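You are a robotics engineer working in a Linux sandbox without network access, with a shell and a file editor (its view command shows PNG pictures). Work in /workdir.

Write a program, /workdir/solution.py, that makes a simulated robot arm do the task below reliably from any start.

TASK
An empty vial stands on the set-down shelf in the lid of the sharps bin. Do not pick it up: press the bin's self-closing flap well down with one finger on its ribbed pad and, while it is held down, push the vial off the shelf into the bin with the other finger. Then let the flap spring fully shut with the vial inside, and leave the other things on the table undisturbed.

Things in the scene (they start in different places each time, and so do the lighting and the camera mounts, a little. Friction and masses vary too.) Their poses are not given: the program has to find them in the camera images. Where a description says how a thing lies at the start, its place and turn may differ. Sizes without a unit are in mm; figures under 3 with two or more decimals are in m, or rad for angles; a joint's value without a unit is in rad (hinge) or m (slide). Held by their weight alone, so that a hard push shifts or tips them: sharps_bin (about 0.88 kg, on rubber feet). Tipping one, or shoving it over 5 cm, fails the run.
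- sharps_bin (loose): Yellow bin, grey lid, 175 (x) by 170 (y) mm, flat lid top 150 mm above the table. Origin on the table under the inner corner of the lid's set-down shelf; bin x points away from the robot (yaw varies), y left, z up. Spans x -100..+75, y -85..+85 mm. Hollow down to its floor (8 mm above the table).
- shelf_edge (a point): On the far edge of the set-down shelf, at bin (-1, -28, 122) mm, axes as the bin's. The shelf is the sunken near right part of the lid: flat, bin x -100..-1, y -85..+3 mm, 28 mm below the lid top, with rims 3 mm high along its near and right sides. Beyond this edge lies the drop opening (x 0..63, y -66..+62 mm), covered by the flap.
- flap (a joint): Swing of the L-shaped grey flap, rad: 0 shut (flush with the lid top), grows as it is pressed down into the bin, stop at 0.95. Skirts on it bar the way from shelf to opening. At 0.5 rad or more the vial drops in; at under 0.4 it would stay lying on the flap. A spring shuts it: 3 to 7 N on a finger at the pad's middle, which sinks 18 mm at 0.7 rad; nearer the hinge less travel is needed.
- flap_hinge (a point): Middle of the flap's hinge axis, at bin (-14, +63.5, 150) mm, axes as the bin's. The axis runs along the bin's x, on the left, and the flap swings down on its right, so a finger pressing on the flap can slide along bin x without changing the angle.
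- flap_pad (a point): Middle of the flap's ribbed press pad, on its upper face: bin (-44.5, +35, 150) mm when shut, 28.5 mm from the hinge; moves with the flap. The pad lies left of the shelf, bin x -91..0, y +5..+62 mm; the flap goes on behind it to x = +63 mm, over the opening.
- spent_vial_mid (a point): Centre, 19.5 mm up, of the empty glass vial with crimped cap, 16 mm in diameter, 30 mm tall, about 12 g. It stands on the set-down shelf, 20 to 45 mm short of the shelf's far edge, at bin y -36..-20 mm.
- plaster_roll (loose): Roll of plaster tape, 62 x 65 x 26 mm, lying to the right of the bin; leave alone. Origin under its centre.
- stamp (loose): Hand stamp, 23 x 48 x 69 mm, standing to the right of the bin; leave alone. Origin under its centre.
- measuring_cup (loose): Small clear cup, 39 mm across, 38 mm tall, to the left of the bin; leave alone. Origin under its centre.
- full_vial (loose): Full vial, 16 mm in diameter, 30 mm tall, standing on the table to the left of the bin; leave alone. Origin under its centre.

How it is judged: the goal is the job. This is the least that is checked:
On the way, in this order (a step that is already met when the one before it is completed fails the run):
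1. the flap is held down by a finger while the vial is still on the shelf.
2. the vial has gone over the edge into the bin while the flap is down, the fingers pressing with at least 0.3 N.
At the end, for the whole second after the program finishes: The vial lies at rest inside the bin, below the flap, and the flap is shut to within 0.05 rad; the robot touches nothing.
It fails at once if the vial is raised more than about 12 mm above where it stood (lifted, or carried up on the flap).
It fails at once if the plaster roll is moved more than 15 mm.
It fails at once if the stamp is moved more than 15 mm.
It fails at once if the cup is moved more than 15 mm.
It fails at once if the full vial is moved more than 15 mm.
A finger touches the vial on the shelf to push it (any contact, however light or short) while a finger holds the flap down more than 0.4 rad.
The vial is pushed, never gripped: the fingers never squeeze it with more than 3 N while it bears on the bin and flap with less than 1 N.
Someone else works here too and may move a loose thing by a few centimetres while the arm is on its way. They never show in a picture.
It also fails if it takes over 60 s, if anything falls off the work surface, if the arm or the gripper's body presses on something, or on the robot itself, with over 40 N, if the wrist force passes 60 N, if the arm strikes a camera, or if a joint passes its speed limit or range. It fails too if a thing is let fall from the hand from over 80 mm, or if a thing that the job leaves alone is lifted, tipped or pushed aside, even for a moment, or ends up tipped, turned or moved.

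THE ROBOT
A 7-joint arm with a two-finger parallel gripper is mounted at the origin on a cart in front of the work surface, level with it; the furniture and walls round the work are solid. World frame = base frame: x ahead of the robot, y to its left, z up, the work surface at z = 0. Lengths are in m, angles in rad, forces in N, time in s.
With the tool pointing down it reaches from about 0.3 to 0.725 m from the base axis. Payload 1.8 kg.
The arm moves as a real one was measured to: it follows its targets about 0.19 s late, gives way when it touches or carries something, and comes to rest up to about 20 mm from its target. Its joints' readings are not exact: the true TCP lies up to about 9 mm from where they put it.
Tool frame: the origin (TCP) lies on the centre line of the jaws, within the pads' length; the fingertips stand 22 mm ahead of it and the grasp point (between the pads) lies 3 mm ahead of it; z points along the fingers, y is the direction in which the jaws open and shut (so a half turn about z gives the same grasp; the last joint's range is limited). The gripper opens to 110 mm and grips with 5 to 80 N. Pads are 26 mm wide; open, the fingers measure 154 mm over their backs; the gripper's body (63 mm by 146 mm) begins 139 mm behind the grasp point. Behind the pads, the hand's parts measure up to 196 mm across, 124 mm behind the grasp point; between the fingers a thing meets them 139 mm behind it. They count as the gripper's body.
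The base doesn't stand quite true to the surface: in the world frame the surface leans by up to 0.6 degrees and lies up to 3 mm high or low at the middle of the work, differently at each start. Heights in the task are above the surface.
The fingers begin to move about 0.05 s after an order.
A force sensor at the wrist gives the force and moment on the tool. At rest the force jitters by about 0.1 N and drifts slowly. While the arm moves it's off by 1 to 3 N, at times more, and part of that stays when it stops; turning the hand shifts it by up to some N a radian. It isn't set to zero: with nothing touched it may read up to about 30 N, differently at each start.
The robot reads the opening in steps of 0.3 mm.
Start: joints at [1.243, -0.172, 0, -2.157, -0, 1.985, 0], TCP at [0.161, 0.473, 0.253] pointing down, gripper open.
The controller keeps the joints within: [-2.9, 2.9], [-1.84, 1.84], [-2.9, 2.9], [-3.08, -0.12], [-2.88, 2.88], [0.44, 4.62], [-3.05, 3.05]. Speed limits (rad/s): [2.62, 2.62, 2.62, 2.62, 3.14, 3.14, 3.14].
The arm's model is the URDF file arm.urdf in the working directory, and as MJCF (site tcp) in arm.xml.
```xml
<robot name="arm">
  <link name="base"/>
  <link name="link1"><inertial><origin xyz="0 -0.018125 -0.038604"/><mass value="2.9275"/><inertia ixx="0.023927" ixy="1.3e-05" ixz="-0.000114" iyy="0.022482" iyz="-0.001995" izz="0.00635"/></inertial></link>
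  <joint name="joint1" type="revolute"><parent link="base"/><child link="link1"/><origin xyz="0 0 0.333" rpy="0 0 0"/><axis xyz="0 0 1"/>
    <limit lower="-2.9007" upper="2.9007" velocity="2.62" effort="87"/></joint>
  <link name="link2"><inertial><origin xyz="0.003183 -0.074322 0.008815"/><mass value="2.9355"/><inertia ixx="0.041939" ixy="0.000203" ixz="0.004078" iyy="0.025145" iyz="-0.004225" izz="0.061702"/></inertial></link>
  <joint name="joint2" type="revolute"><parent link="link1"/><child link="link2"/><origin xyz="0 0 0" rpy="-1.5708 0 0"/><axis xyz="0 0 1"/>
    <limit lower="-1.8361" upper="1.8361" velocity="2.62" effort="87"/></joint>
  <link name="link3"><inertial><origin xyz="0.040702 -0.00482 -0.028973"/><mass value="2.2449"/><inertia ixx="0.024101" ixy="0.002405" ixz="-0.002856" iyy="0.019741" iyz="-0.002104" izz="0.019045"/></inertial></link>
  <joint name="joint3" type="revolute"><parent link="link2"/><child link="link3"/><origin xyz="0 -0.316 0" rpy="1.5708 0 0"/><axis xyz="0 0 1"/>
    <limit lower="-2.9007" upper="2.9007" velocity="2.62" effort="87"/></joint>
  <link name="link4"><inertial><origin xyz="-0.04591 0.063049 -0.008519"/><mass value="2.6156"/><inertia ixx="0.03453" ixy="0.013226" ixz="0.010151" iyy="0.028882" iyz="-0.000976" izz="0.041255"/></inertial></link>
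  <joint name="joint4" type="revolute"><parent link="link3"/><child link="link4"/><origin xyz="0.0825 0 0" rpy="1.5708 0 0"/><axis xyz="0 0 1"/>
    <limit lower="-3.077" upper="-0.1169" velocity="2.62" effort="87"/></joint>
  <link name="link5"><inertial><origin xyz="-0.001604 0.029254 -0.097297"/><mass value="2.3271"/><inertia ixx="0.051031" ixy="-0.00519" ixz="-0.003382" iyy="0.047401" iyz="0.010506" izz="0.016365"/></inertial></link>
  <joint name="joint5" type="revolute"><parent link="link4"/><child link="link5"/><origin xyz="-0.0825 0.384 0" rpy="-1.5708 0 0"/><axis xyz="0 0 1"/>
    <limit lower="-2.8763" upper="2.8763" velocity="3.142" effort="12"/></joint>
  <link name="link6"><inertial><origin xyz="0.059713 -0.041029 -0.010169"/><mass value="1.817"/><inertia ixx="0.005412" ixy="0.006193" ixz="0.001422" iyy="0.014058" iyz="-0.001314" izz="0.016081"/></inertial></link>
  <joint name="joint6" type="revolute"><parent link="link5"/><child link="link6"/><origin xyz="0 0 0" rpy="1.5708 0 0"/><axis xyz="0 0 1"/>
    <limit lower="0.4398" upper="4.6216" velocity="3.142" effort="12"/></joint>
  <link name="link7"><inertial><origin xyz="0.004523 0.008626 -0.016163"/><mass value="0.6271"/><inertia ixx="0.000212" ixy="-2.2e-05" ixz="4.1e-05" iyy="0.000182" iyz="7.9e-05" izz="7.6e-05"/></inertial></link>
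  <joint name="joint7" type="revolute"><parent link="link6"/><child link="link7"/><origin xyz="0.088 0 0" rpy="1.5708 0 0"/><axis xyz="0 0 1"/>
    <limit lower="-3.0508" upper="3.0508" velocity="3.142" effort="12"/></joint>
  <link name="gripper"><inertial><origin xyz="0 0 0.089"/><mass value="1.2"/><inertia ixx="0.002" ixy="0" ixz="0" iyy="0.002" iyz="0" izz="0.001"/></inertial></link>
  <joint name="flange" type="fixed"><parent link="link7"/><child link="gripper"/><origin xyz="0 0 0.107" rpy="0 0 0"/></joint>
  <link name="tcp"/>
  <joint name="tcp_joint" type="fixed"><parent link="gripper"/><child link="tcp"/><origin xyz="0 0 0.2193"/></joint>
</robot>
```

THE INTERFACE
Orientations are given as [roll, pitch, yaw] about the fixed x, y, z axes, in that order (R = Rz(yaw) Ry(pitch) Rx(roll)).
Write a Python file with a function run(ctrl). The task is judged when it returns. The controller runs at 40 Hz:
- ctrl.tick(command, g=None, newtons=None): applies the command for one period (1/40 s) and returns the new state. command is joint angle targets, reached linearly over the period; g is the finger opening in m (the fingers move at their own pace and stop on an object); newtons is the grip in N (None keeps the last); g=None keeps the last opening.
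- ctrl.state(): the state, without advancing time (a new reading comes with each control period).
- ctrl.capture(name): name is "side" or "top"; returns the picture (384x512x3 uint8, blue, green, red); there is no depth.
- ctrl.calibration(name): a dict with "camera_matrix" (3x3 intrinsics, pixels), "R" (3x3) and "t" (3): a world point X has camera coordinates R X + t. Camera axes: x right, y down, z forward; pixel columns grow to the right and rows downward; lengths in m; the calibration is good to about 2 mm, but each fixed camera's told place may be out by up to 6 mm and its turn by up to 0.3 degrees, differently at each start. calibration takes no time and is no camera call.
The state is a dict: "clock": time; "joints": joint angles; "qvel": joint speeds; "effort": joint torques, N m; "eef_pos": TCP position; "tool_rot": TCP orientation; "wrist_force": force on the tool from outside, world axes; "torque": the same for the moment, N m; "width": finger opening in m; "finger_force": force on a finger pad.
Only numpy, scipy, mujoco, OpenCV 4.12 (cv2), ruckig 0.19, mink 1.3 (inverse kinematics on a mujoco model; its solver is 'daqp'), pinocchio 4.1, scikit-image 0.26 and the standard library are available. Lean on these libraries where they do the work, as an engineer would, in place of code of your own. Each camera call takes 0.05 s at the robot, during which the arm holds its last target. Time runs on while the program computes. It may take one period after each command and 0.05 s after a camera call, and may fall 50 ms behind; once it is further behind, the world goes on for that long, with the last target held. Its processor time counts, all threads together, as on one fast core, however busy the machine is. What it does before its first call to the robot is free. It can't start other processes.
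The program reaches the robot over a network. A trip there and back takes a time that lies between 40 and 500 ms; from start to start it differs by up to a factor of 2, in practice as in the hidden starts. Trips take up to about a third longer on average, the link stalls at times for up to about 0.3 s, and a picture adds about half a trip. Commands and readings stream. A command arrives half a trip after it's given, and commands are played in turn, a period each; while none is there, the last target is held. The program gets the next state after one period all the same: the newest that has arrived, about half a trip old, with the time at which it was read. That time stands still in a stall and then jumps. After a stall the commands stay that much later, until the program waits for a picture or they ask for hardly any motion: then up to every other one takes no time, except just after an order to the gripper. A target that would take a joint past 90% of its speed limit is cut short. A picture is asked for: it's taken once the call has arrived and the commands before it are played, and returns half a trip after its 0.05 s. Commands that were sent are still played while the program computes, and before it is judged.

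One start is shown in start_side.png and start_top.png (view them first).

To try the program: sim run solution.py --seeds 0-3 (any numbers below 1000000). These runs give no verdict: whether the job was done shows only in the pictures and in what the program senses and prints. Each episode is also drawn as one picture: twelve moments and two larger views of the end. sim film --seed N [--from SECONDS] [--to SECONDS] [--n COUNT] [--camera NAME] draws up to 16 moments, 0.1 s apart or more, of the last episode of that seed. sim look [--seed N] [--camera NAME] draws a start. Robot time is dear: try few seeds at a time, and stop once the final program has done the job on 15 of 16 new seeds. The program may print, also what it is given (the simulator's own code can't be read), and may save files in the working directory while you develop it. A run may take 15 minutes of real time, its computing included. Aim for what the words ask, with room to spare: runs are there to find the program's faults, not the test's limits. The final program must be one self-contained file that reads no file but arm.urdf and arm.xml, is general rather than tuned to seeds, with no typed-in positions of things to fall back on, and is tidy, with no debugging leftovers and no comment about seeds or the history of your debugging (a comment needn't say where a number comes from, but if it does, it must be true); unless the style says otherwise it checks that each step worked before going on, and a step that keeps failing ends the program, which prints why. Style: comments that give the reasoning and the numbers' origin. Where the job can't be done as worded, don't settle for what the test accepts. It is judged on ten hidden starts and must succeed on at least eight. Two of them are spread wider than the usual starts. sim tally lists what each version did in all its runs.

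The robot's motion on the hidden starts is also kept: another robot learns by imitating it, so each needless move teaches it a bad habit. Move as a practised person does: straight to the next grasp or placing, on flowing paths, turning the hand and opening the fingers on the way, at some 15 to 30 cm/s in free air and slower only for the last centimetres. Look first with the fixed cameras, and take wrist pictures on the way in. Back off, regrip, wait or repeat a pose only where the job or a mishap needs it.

View /workdir/start_side.png

View /workdir/start_top.png

```bash
cd /workdir; ls -la; cat arm.xml; sim --help; nproc; python -V
```

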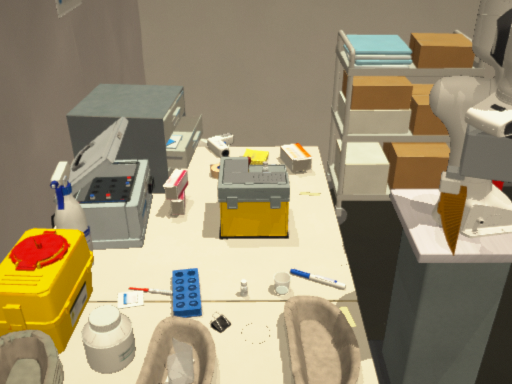

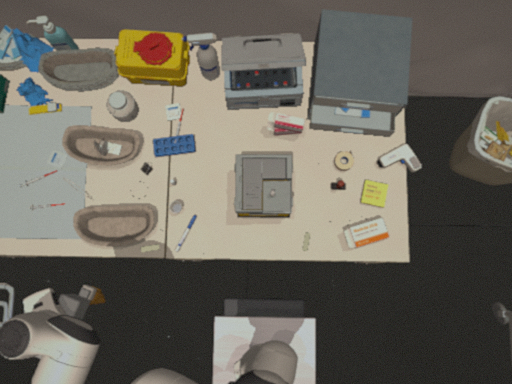

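```text
total 584
drwxr-xr-x  3 agent agent   4096 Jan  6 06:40 .
drwxr-xr-x 23 root  root    4096 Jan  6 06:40 ..
-rw-r--r--  1 agent agent   3548 Jan  1  1970 arm.urdf
-rw-r--r--  1 agent agent   2521 Jan  1  1970 arm.xml
drwxr-xr-x  2 agent agent   4096 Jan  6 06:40 pics
-rw-r--r--  1 agent agent 253083 Jan  1  1970 start_side.png
-rw-r--r--  1 agent agent 322223 Jan  1  1970 start_top.png
<mujoco model="arm">
  <compiler angle="radian" eulerseq="XYZ"/>
  <worldbody>
    <body name="link1" pos="0 0 0.333" euler="0 0 0">
      <joint name="joint1" axis="0 0 1" range="-2.9007 2.9007" armature="0.0796"/>
      <inertial pos="0 -0.018125 -0.038604" mass="2.9275" fullinertia="0.023927 0.022482 0.00635 1.3e-05 -0.000114 -0.001995"/>
      <body name="link2" pos="0 0 0" euler="-1.5708 0 0">
        <joint name="joint2" axis="0 0 1" range="-1.8361 1.8361" armature="0.0638"/>
        <inertial pos="0.003183 -0.074322 0.008815" mass="2.9355" fullinertia="0.041939 0.025145 0.061702 0.000203 0.004078 -0.004225"/>
        <body name="link3" pos="0 -0.316 0" euler="1.5708 0 0">
          <joint name="joint3" axis="0 0 1" range="-2.9007 2.9007" armature="0.0486"/>
          <inertial pos="0.040702 -0.00482 -0.028973" mass="2.2449" fullinertia="0.024101 0.019741 0.019045 0.002405 -0.002856 -0.002104"/>
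          <body name="link4" pos="0.0825 0 0" euler="1.5708 0 0">
            <joint name="joint4" axis="0 0 1" range="-3.077 -0.1169" armature="0.003"/>
            <inertial pos="-0.04591 0.063049 -0.008519" mass="2.6156" fullinertia="0.03453 0.028882 0.041255 0.013226 0.010151 -0.000976"/>
            <body name="link5" pos="-0.0825 0.384 0" euler="-1.5708 0 0">
              <joint name="joint5" axis="0 0 1" range="-2.8763 2.8763" armature="0.0366"/>
              <inertial pos="-0.001604 0.029254 -0.097297" mass="2.3271" fullinertia="0.051031 0.047401 0.016365 -0.00519 -0.003382 0.010506"/>
              <body name="link6" pos="0 0 0" euler="1.5708 0 0">
                <joint name="joint6" axis="0 0 1" range="0.4398 4.6216" armature="0.018"/>
                <inertial pos="0.059713 -0.041029 -0.010169" mass="1.817" fullinertia="0.005412 0.014058 0.016081 0.006193 0.001422 -0.001314"/>
                <body name="link7" pos="0.088 0 0" euler="1.5708 0 0">
                  <joint name="joint7" axis="0 0 1" range="-3.0508 3.0508" armature="0.0182"/>
                  <inertial pos="0.004523 0.008626 -0.016163" mass="0.6271" fullinertia="0.000212 0.000182 7.6e-05 -2.2e-05 4.1e-05 7.9e-05"/>
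                  <body name="gripper" pos="0 0 0.107" euler="0 0 0">
                    <inertial pos="0 0 0.089" mass="1.2" diaginertia="0.002 0.002 0.001"/>
                    <site name="tcp" pos="0 0 0.2193"/>
                  </body>
                </body>
              </body>
            </body>
          </body>
        </body>
      </body>
    </body>
  </worldbody>
</mujoco>usage: sim [-h] {run,look,film,tally} ...

positional arguments:
  {run,look,film,tally}

options:
  -h, --help            show this help message and exit
4
Python 3.13.15
```

```bash
cd /workdir; for c in run look film tally; do sim $c --help; done; ls pics; python -c "
import cv2
for n,(x,y) in (('side',(255,195)),('top',(265,185))):
    im=cv2.imread(f'start_{n}.png'); c=im[y-55:y+55,x-55:x+55]
    cv2.imwrite(f'/tmp/{n}.png',cv2.resize(c,None,fx=8,fy=8,interpolation=cv2.INTER_CUBIC))
"
```

View /tmp/side.png

View /tmp/top.png

```text
usage: sim run [-h] [--seeds SEEDS] [--film] program

positional arguments:
  program

options:
  -h, --help     show this help message and exit
  --seeds SEEDS
  --film
usage: sim look [-h] [--seed SEED] [--camera CAMERA]

options:
  -h, --help       show this help message and exit
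  --seed SEED
  --camera CAMERA
usage: sim film [-h] [--seed SEED] [--from START] [--to STOP] [--n N]
                [--camera CAMERA]

options:
  -h, --help       show this help message and exit
  --seed SEED
  --from START
  --to STOP
  --n N
  --camera CAMERA
usage: sim tally [-h] [program]

positional arguments:
  program

options:
  -h, --help  show this help message and exit
```

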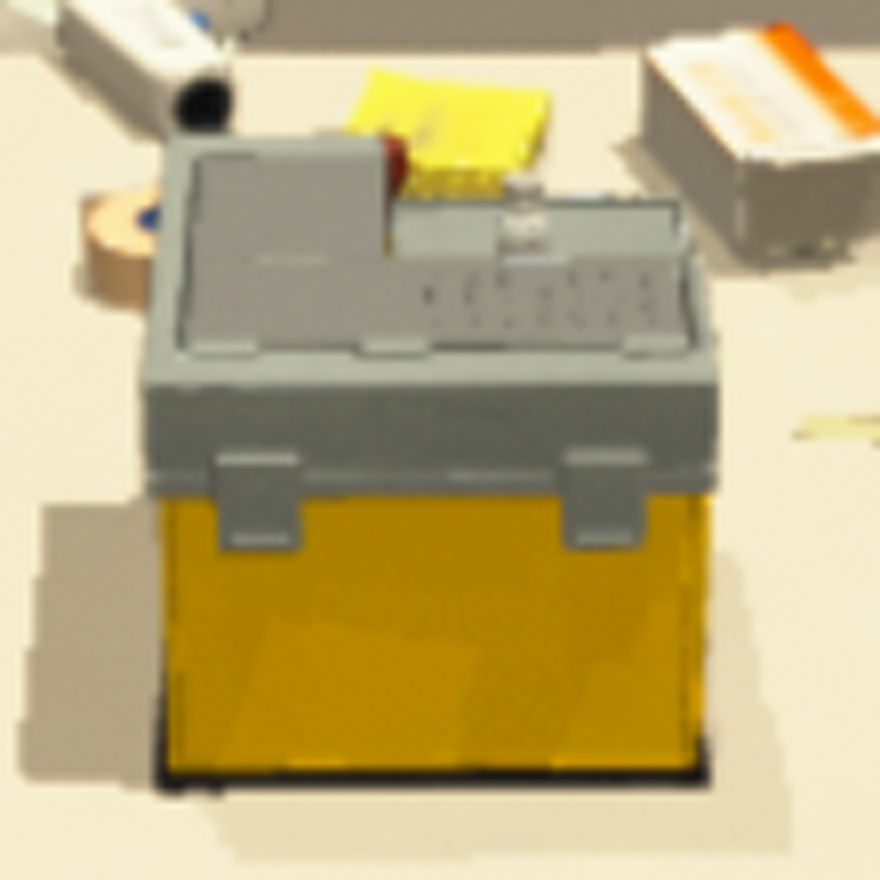

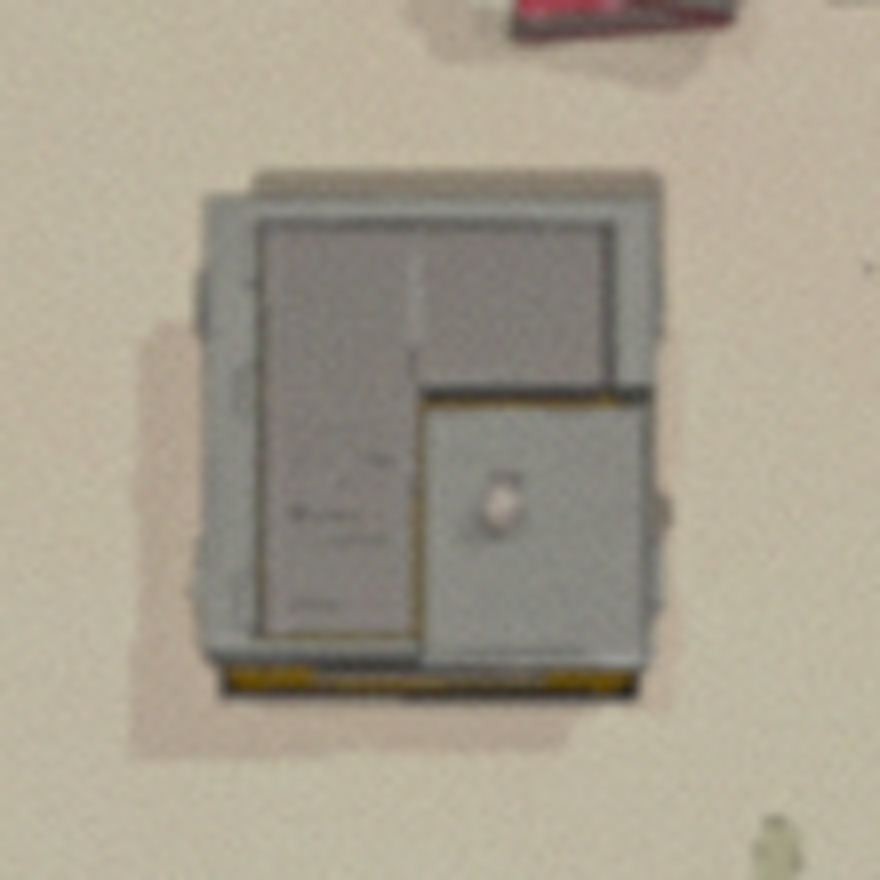

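```bash
cd /workdir; mkdir -p dev data; time sim look --seed 1; sim look --seed 2 --camera side; ls pics
cat > dev/grab.py <<'E'
import numpy as np, cv2, pickle, time, os
def run(ctrl):
    s=ctrl.state(); print(s)
    d={}
    for n in ('top','side'):
        d[n]=[ctrl.capture(n) for _ in range(3)]; d[n+'_cal']=ctrl.calibration(n); print(ctrl.state()['clock'])
        print(d[n+'_cal'])
    d['s']=s
    k=len(os.listdir('/workdir/data'))
    pickle.dump(d,open(f'/workdir/data/g{k}_{os.getpid()}.pkl','wb'))
E
time sim run dev/grab.py --seeds 0-1; ls data pics
```

```text
picture: /workdir/pics/look_1.png
picture: /workdir/pics/look_2.png
look_1.png
look_2.png
seed 0: ran (2.88 s)
  peaks (forces smoothed over 0.04 s; joint_speed as a share of its limit): {'wrist_N': 0.07, 'joint_speed': 0.0}
  printed:
    {'clock': 0.0, 'joints': array([ 1.24299840e+00, -1.64417195e-01,  3.02559982e-06, -2.15643734e+00,
            1.26216913e-07,  1.98537782e+00,  2.83314377e-06]), 'qvel': array([-1.62372649e-03, -9.67833131e-05, -9.98323994e-04,  3.00130389e-04,
            6.02768047e-04,  1.78374271e-03,  1.71083286e-04]), 'effort': array([ -0.05937311, -28.48893735,  -0.2084587 ,  25.6820904 ,
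             0.74996046,   2.7643931 ,  -0.03104709]), 'eef_pos': array([0.16086949, 0.47305793, 0.24964407]), 'tool_rot': array([3.14159225, 0.00664233, 1.24299849]), 'wrist_force': array([  5.69512687,  10.88272583, -18.22452669]), 'torque': array([ 0.27043792, -0.35064986, -0.12658295]), 'finger_force': 0.0, 'width': 0.110556}
    0.7333
    {'camera_matrix': array([[485.9417384 ,   0.        , 258.7724169 ],
           [  0.        , 485.9417384 , 191.66326198],
           [  0.        ,   0.        ,   1.        ]]), 'R': array([[ 0.00259702, -0.99999085, -0.00339977],
           [-0.98461311, -0.00196301, -0.17473742],
           [ 0.17472915,  0.00380126, -0.9846092 ]]), 't': array([0.02705736, 0.56900682, 1.47476085])}
    1.5083
    {'camera_matrix': array([[518.65407125,   0.        , 255.6611378 ],
           [  0.        , 518.65407125, 188.34611734],
           [  0.        ,   0.        ,   1.        ]]), 'R': array([[-0.99979945,  0.0165398 , -0.01129099],
           [ 0.01778405,  0.47406149, -0.88031212],
           [-0.00920756, -0.88033638, -0.47426056]]), 't': array([0.53989277, 0.09113137, 1.38994805])}
seed 1: ran (3.58 s)
  peaks (forces smoothed over 0.04 s; joint_speed as a share of its limit): {'wrist_N': 0.07, 'joint_speed': 0.0}
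  printed:
    {'clock': 0.0, 'joints': array([ 1.24300044e+00, -1.64390231e-01,  3.11174353e-07, -2.15643446e+00,
            4.93178682e-07,  1.98538548e+00, -7.60739972e-07]), 'qvel': array([-0.00131625,  0.00036895,  0.00170419,  0.00117755,  0.0010115 ,
            0.00077386,  0.00064333]), 'effort': array([ -0.21987593, -28.24124132,  -0.39357793,  25.74542001,
             0.74779287,   2.79316307,  -0.03143459]), 'eef_pos': array([0.16087012, 0.47305923, 0.24963261]), 'tool_rot': array([-3.14159225,  0.00665875,  1.24300131]), 'wrist_force': array([  1.60312766, -10.41995786,  -4.70065853]), 'torque': array([-0.11637769,  0.0309021 , -0.12306856]), 'finger_force': 0.0, 'width': 0.110556}
    1.0417
    {'camera_matrix': array([[485.9417384 ,   0.        , 258.7724169 ],
           [  0.        , 485.9417384 , 191.66326198],
           [  0.        ,   0.        ,   1.        ]]), 'R': array([[-0.01907179, -0.99981212,  0.00346426],
           [-0.98926721,  0.01836838, -0.14495857],
           [ 0.14486771, -0.0061917 , -0.98943166]]), 't': array([0.02200305, 0.53515623, 1.4843345 ])}
    2.1667
    {'camera_matrix': array([[518.65407125,   0.        , 255.6611378 ],
           [  0.        , 518.65407125, 188.34611734],
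           [  0.        ,   0.        ,   1.        ]]), 'R': array([[-0.999491  ,  0.03187877,  0.0012178 ],
           [ 0.01436084,  0.48368414, -0.8751248 ],
           [-0.02848693, -0.87466188, -0.48389575]]), 't': array([0.53583908, 0.08438011, 1.41646177])}
2 run
data:
g0_1024.pkl
g1_1023.pkl

pics:
look_1.png
look_2.png

real	0m17.105s
user	0m0.036s
sys	0m0.008s

real	0m18.033s
user	0m0.037s
sys	0m0.046s
```

View /workdir/pics/look_1.png

View /workdir/pics/look_2.png

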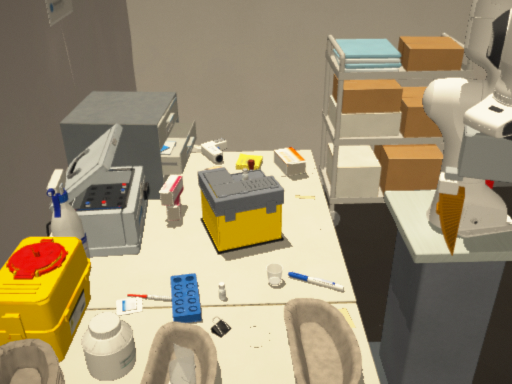

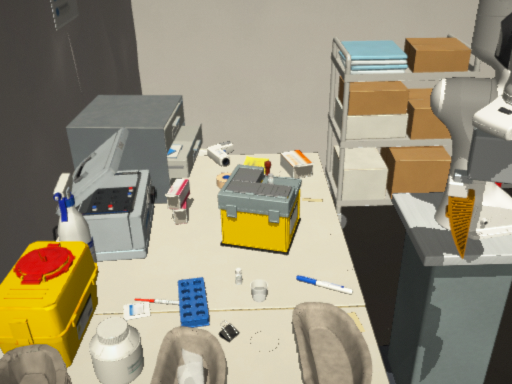

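```bash
cd /workdir; for s in 3 4 5 6 7 8 9 10; do (sim look --seed $s --camera top >/dev/null; cp pics/look_$s.png data/top_$s.png; sim look --seed $s --camera side >/dev/null; cp pics/look_$s.png data/side_$s.png); done; python -c "
import cv2,numpy as np
im=cv2.imread('pics/look_2.png'); a=cv2.resize(im[100:270,400:512],None,fx=5,fy=5,interpolation=cv2.INTER_CUBIC)
im=cv2.imread('start_top.png'); b=cv2.resize(im[214:384,0:130],None,fx=5,fy=5,interpolation=cv2.INTER_CUBIC)
cv2.imwrite('/tmp/a.png',np.hstack([a,b]))
rows=[]
for n,(x,y) in (('side',(255,200)),('top',(265,185))):
  r=[cv2.resize(cv2.imread(f'data/{n}_{s}.png')[y-65:y+65,x-65:x+65],None,fx=3,fy=3,interpolation=cv2.INTER_CUBIC) for s in range(3,11)]
  rows+= [np.hstack(r[:4]),np.hstack(r[4:])]
cv2.imwrite('/tmp/b.png',np.vstack(rows))
"
```

View /tmp/a.png

View /tmp/b.png

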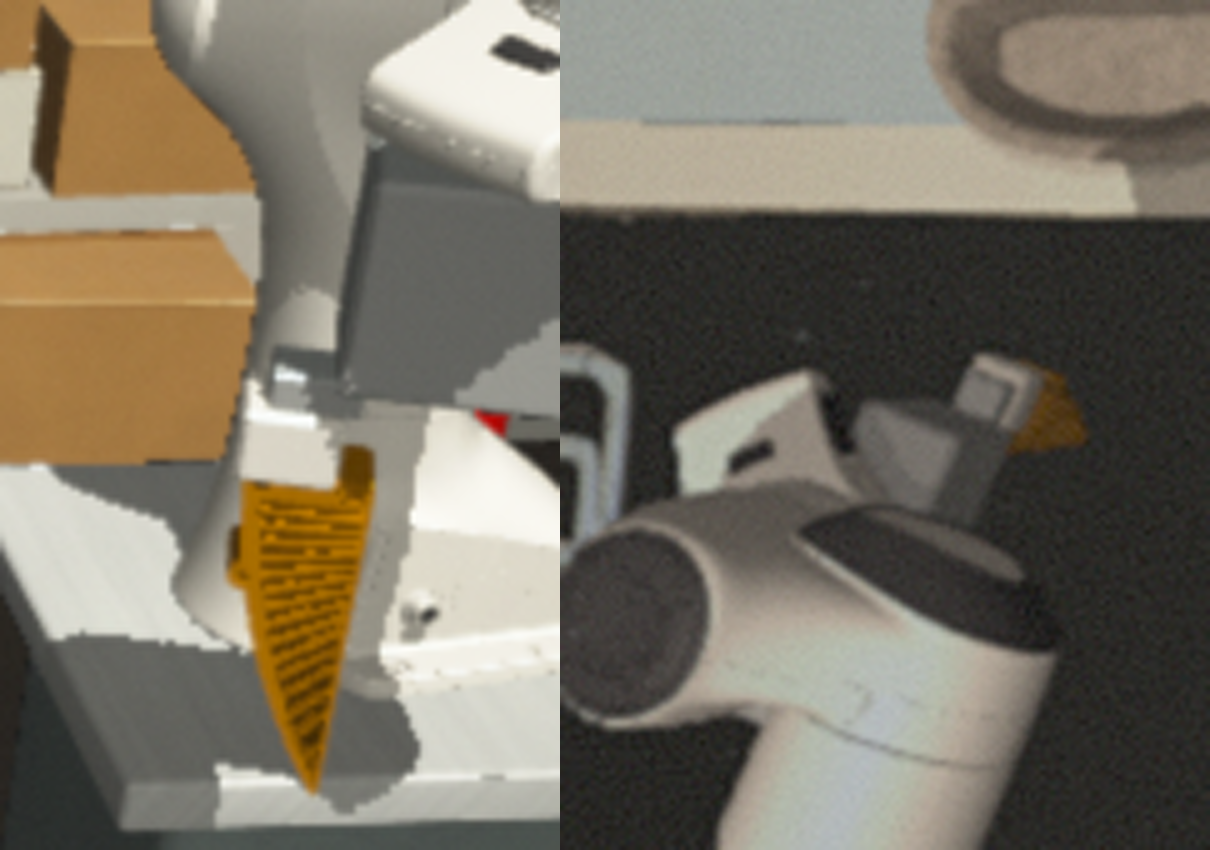

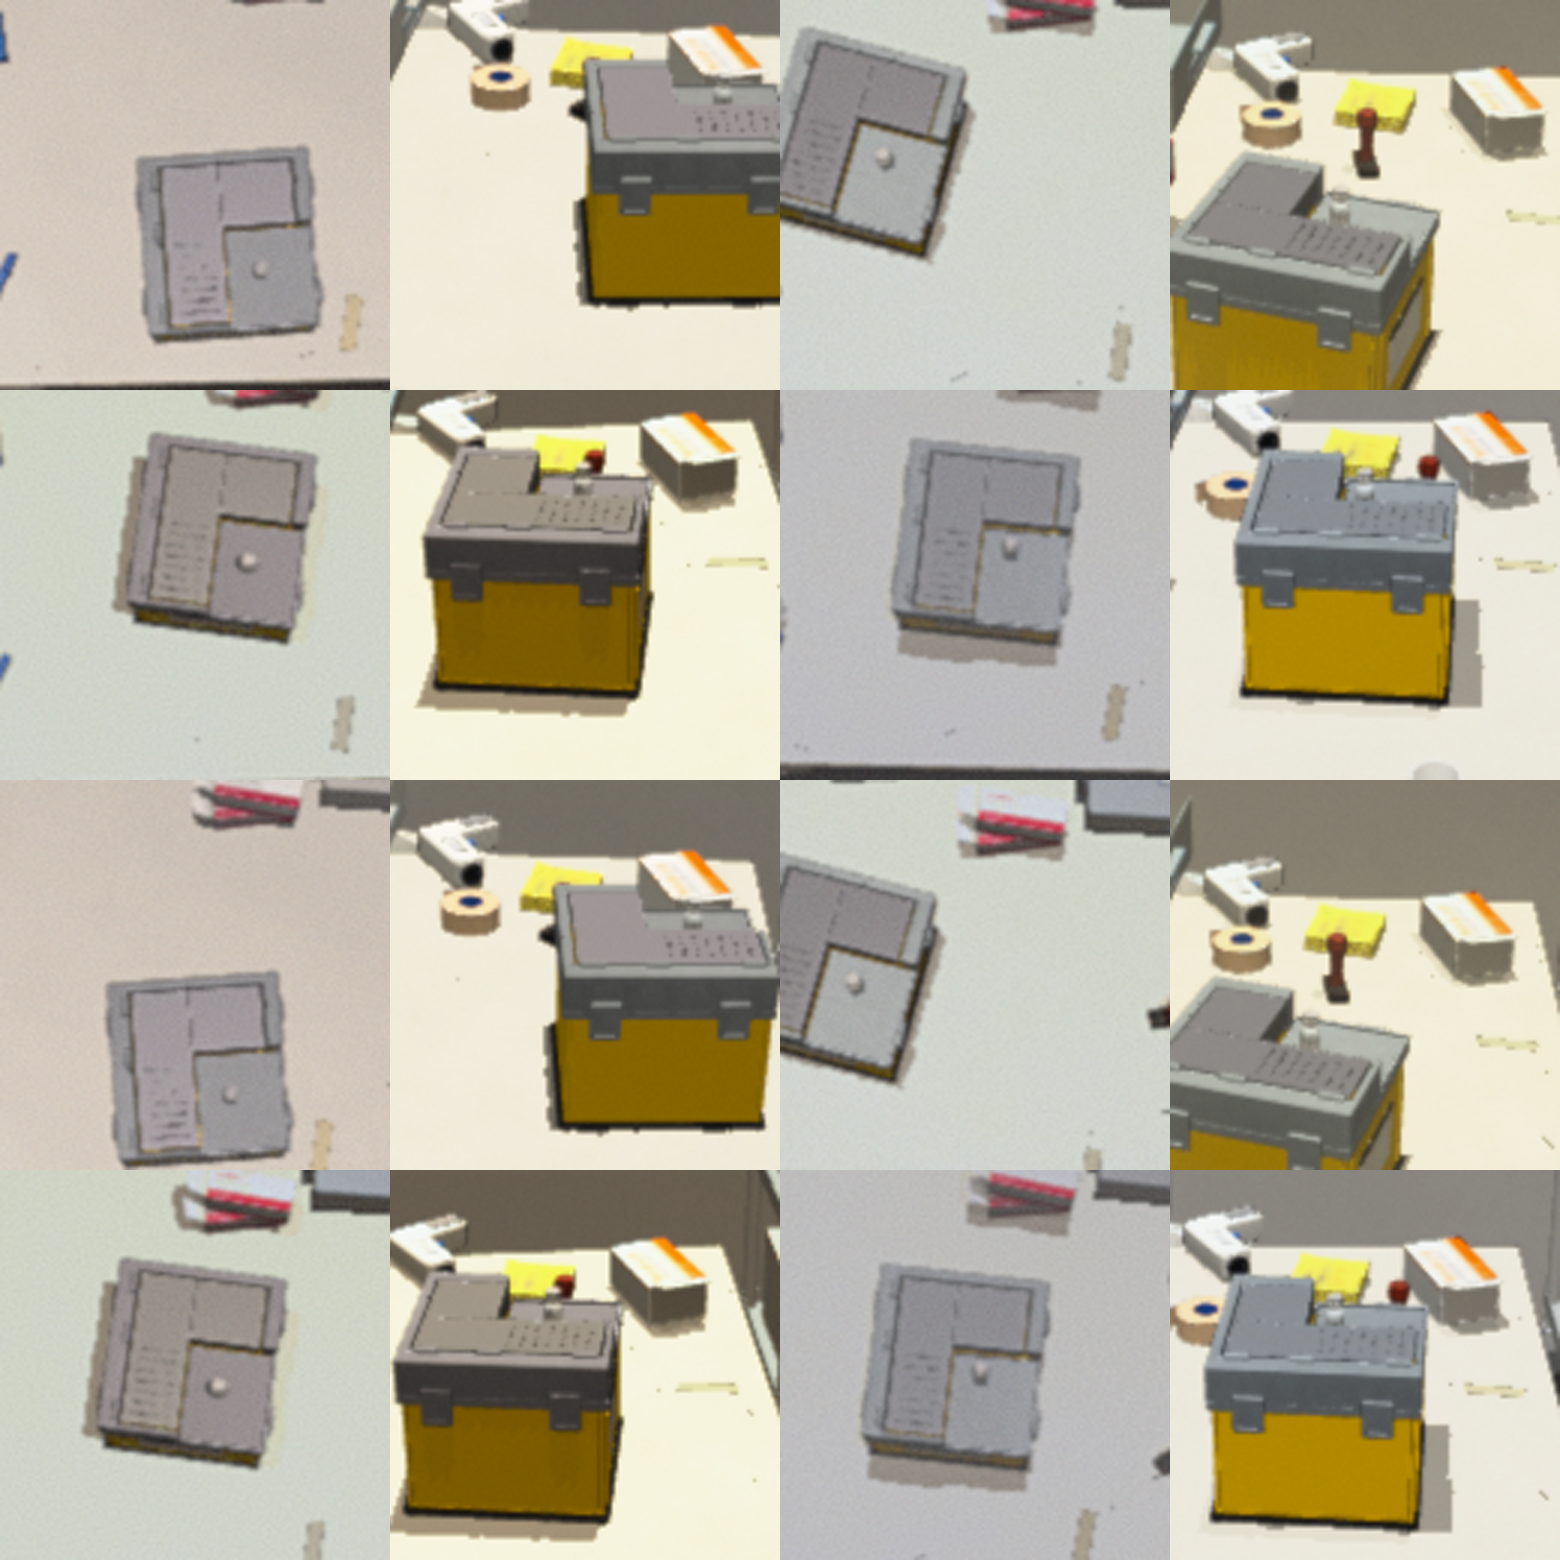

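```bash
cd /workdir; ls -la pics data; md5sum data/*.png | sort | head; sim look --seed 11 --camera top
```

```text
data:
total 11480
drwxr-xr-x 2 agent agent    4096 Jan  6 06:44 .
drwxr-xr-x 5 agent agent    4096 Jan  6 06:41 ..
-rw-r--r-- 1 agent agent 3540603 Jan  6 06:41 g0_1024.pkl
-rw-r--r-- 1 agent agent 3540603 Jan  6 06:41 g1_1023.pkl
-rw-r--r-- 1 agent agent  256266 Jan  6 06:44 side_10.png
-rw-r--r-- 1 agent agent  319907 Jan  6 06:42 side_3.png
-rw-r--r-- 1 agent agent  252606 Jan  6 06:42 side_4.png
-rw-r--r-- 1 agent agent  321828 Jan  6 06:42 side_5.png
-rw-r--r-- 1 agent agent  257408 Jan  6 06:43 side_6.png
-rw-r--r-- 1 agent agent  323875 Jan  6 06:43 side_7.png
-rw-r--r-- 1 agent agent  259625 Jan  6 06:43 side_8.png
-rw-r--r-- 1 agent agent  321521 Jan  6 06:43 side_9.png
-rw-r--r-- 1 agent agent  256266 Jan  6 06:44 top_10.png
-rw-r--r-- 1 agent agent  319907 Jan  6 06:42 top_3.png
-rw-r--r-- 1 agent agent  252606 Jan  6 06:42 top_4.png
-rw-r--r-- 1 agent agent  321828 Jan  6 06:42 top_5.png
-rw-r--r-- 1 agent agent  257408 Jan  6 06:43 top_6.png
-rw-r--r-- 1 agent agent  323875 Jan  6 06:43 top_7.png
-rw-r--r-- 1 agent agent  259625 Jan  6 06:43 top_8.png
-rw-r--r-- 1 agent agent  321521 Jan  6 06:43 top_9.png

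pics:
total 5052
drwxr-xr-x 2 agent agent   4096 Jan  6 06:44 .
drwxr-xr-x 5 agent agent   4096 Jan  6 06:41 ..
-rw-r--r-- 1 agent agent 255323 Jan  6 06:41 look_1.png
-rw-r--r-- 1 agent agent 256266 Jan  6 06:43 look_10.png
-rw-r--r-- 1 agent agent 326297 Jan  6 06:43 look_11.png
-rw-r--r-- 1 agent agent 256338 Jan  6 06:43 look_12.png
-rw-r--r-- 1 agent agent 321276 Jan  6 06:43 look_13.png
-rw-r--r-- 1 agent agent 256732 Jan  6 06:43 look_14.png
-rw-r--r-- 1 agent agent 324236 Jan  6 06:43 look_15.png
-rw-r--r-- 1 agent agent 250954 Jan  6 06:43 look_16.png
-rw-r--r-- 1 agent agent 313318 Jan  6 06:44 look_17.png
-rw-r--r-- 1 agent agent 248543 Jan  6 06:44 look_18.png
-rw-r--r-- 1 agent agent 259412 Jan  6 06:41 look_2.png
-rw-r--r-- 1 agent agent 319907 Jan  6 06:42 look_3.png
-rw-r--r-- 1 agent agent 252606 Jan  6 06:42 look_4.png
-rw-r--r-- 1 agent agent 321828 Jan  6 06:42 look_5.png
-rw-r--r-- 1 agent agent 257408 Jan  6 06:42 look_6.png
-rw-r--r-- 1 agent agent 323875 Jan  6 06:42 look_7.png
-rw-r--r-- 1 agent agent 259625 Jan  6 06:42 look_8.png
-rw-r--r-- 1 agent agent 321521 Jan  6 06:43 look_9.png
316f3a282ecf2fb078777a88af6bb2d4  data/side_5.png
316f3a282ecf2fb078777a88af6bb2d4  data/top_5.png
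9fd9ef737e0e589f93934f2c51020371  data/side_6.png
9fd9ef737e0e589f93934f2c51020371  data/top_6.png
a892b29b47c699ed75d1d27181438845  data/side_9.png
a892b29b47c699ed75d1d27181438845  data/top_9.png
b76aa24b196a3a3f924b84dbe769c94b  data/side_3.png
b76aa24b196a3a3f924b84dbe769c94b  data/top_3.png
c423aa90d72ec7f3a4843cff4406e255  data/side_7.png
c423aa90d72ec7f3a4843cff4406e255  data/top_7.png
picture: /workdir/pics/look_19.png
```

```bash
cd /workdir; cat > dev/common.py <<'E'
import numpy as np, cv2, pickle, glob
def proj(c,X):
    X=np.atleast_2d(X); p=(X@c['R'].T+c['t'])@c['camera_matrix'].T; return p[:,:2]/p[:,2:]
def back(c,uv,z):
    C=-c['R'].T@c['t']; d=c['R'].T@np.linalg.solve(c['camera_matrix'],[uv[0],uv[1],1]); return C+d*(z-C[2])/d[2]
def crop(im,uv,h,k,interp=cv2.INTER_CUBIC):
    x,y=int(uv[0]),int(uv[1]); p=cv2.copyMakeBorder(im,300,300,300,300,0)
    return cv2.resize(p[300+y-h:300+y+h,300+x-h:300+x+h],None,fx=k,fy=k,interpolation=interp)
E
python -c "
import sys; sys.path.insert(0,'dev')
from common import *
rows=[]
for f in sorted(glob.glob('data/g*.pkl')):
    d=pickle.load(open(f,'rb')); r=[]
    for n in ('top','side'):
        c=d[n+'_cal']; print(f,n,-c['R'].T@c['t'], np.std(d[n][0].astype(float)-d[n][1])/1.41)
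        uv=proj(c,[.54,0,.1])[0]; print(uv)
        r.append(crop(np.mean(d[n],0).astype(np.uint8),uv,55,7,cv2.INTER_NEAREST))
    rows.append(np.hstack(r)); print(back(d['top_cal'],(262,180),.15))
cv2.imwrite('/tmp/a.png',np.vstack(rows))
"
```

View /tmp/a.png

```text
data/g0_1024.pkl top [0.31480002 0.02135953 1.54614681] 2.344813553276654
[262.77341756 187.16649656]
data/g0_1024.pkl side [0.57470521 1.1810299  0.75861041] 0.8093207651340126
[254.21782088 190.1184904 ]
[0.55338656 0.00256368 0.15      ]
data/g1_1023.pkl top [0.3024976  0.02256814 1.55158187] 2.3261667336332827
[268.06391358 198.21956902]
data/g1_1023.pkl side [0.55096185 1.17149024 0.74551751] 0.8114706908093745
[255.22372614 193.27209655]
[0.5860889  0.01857473 0.15      ]
```

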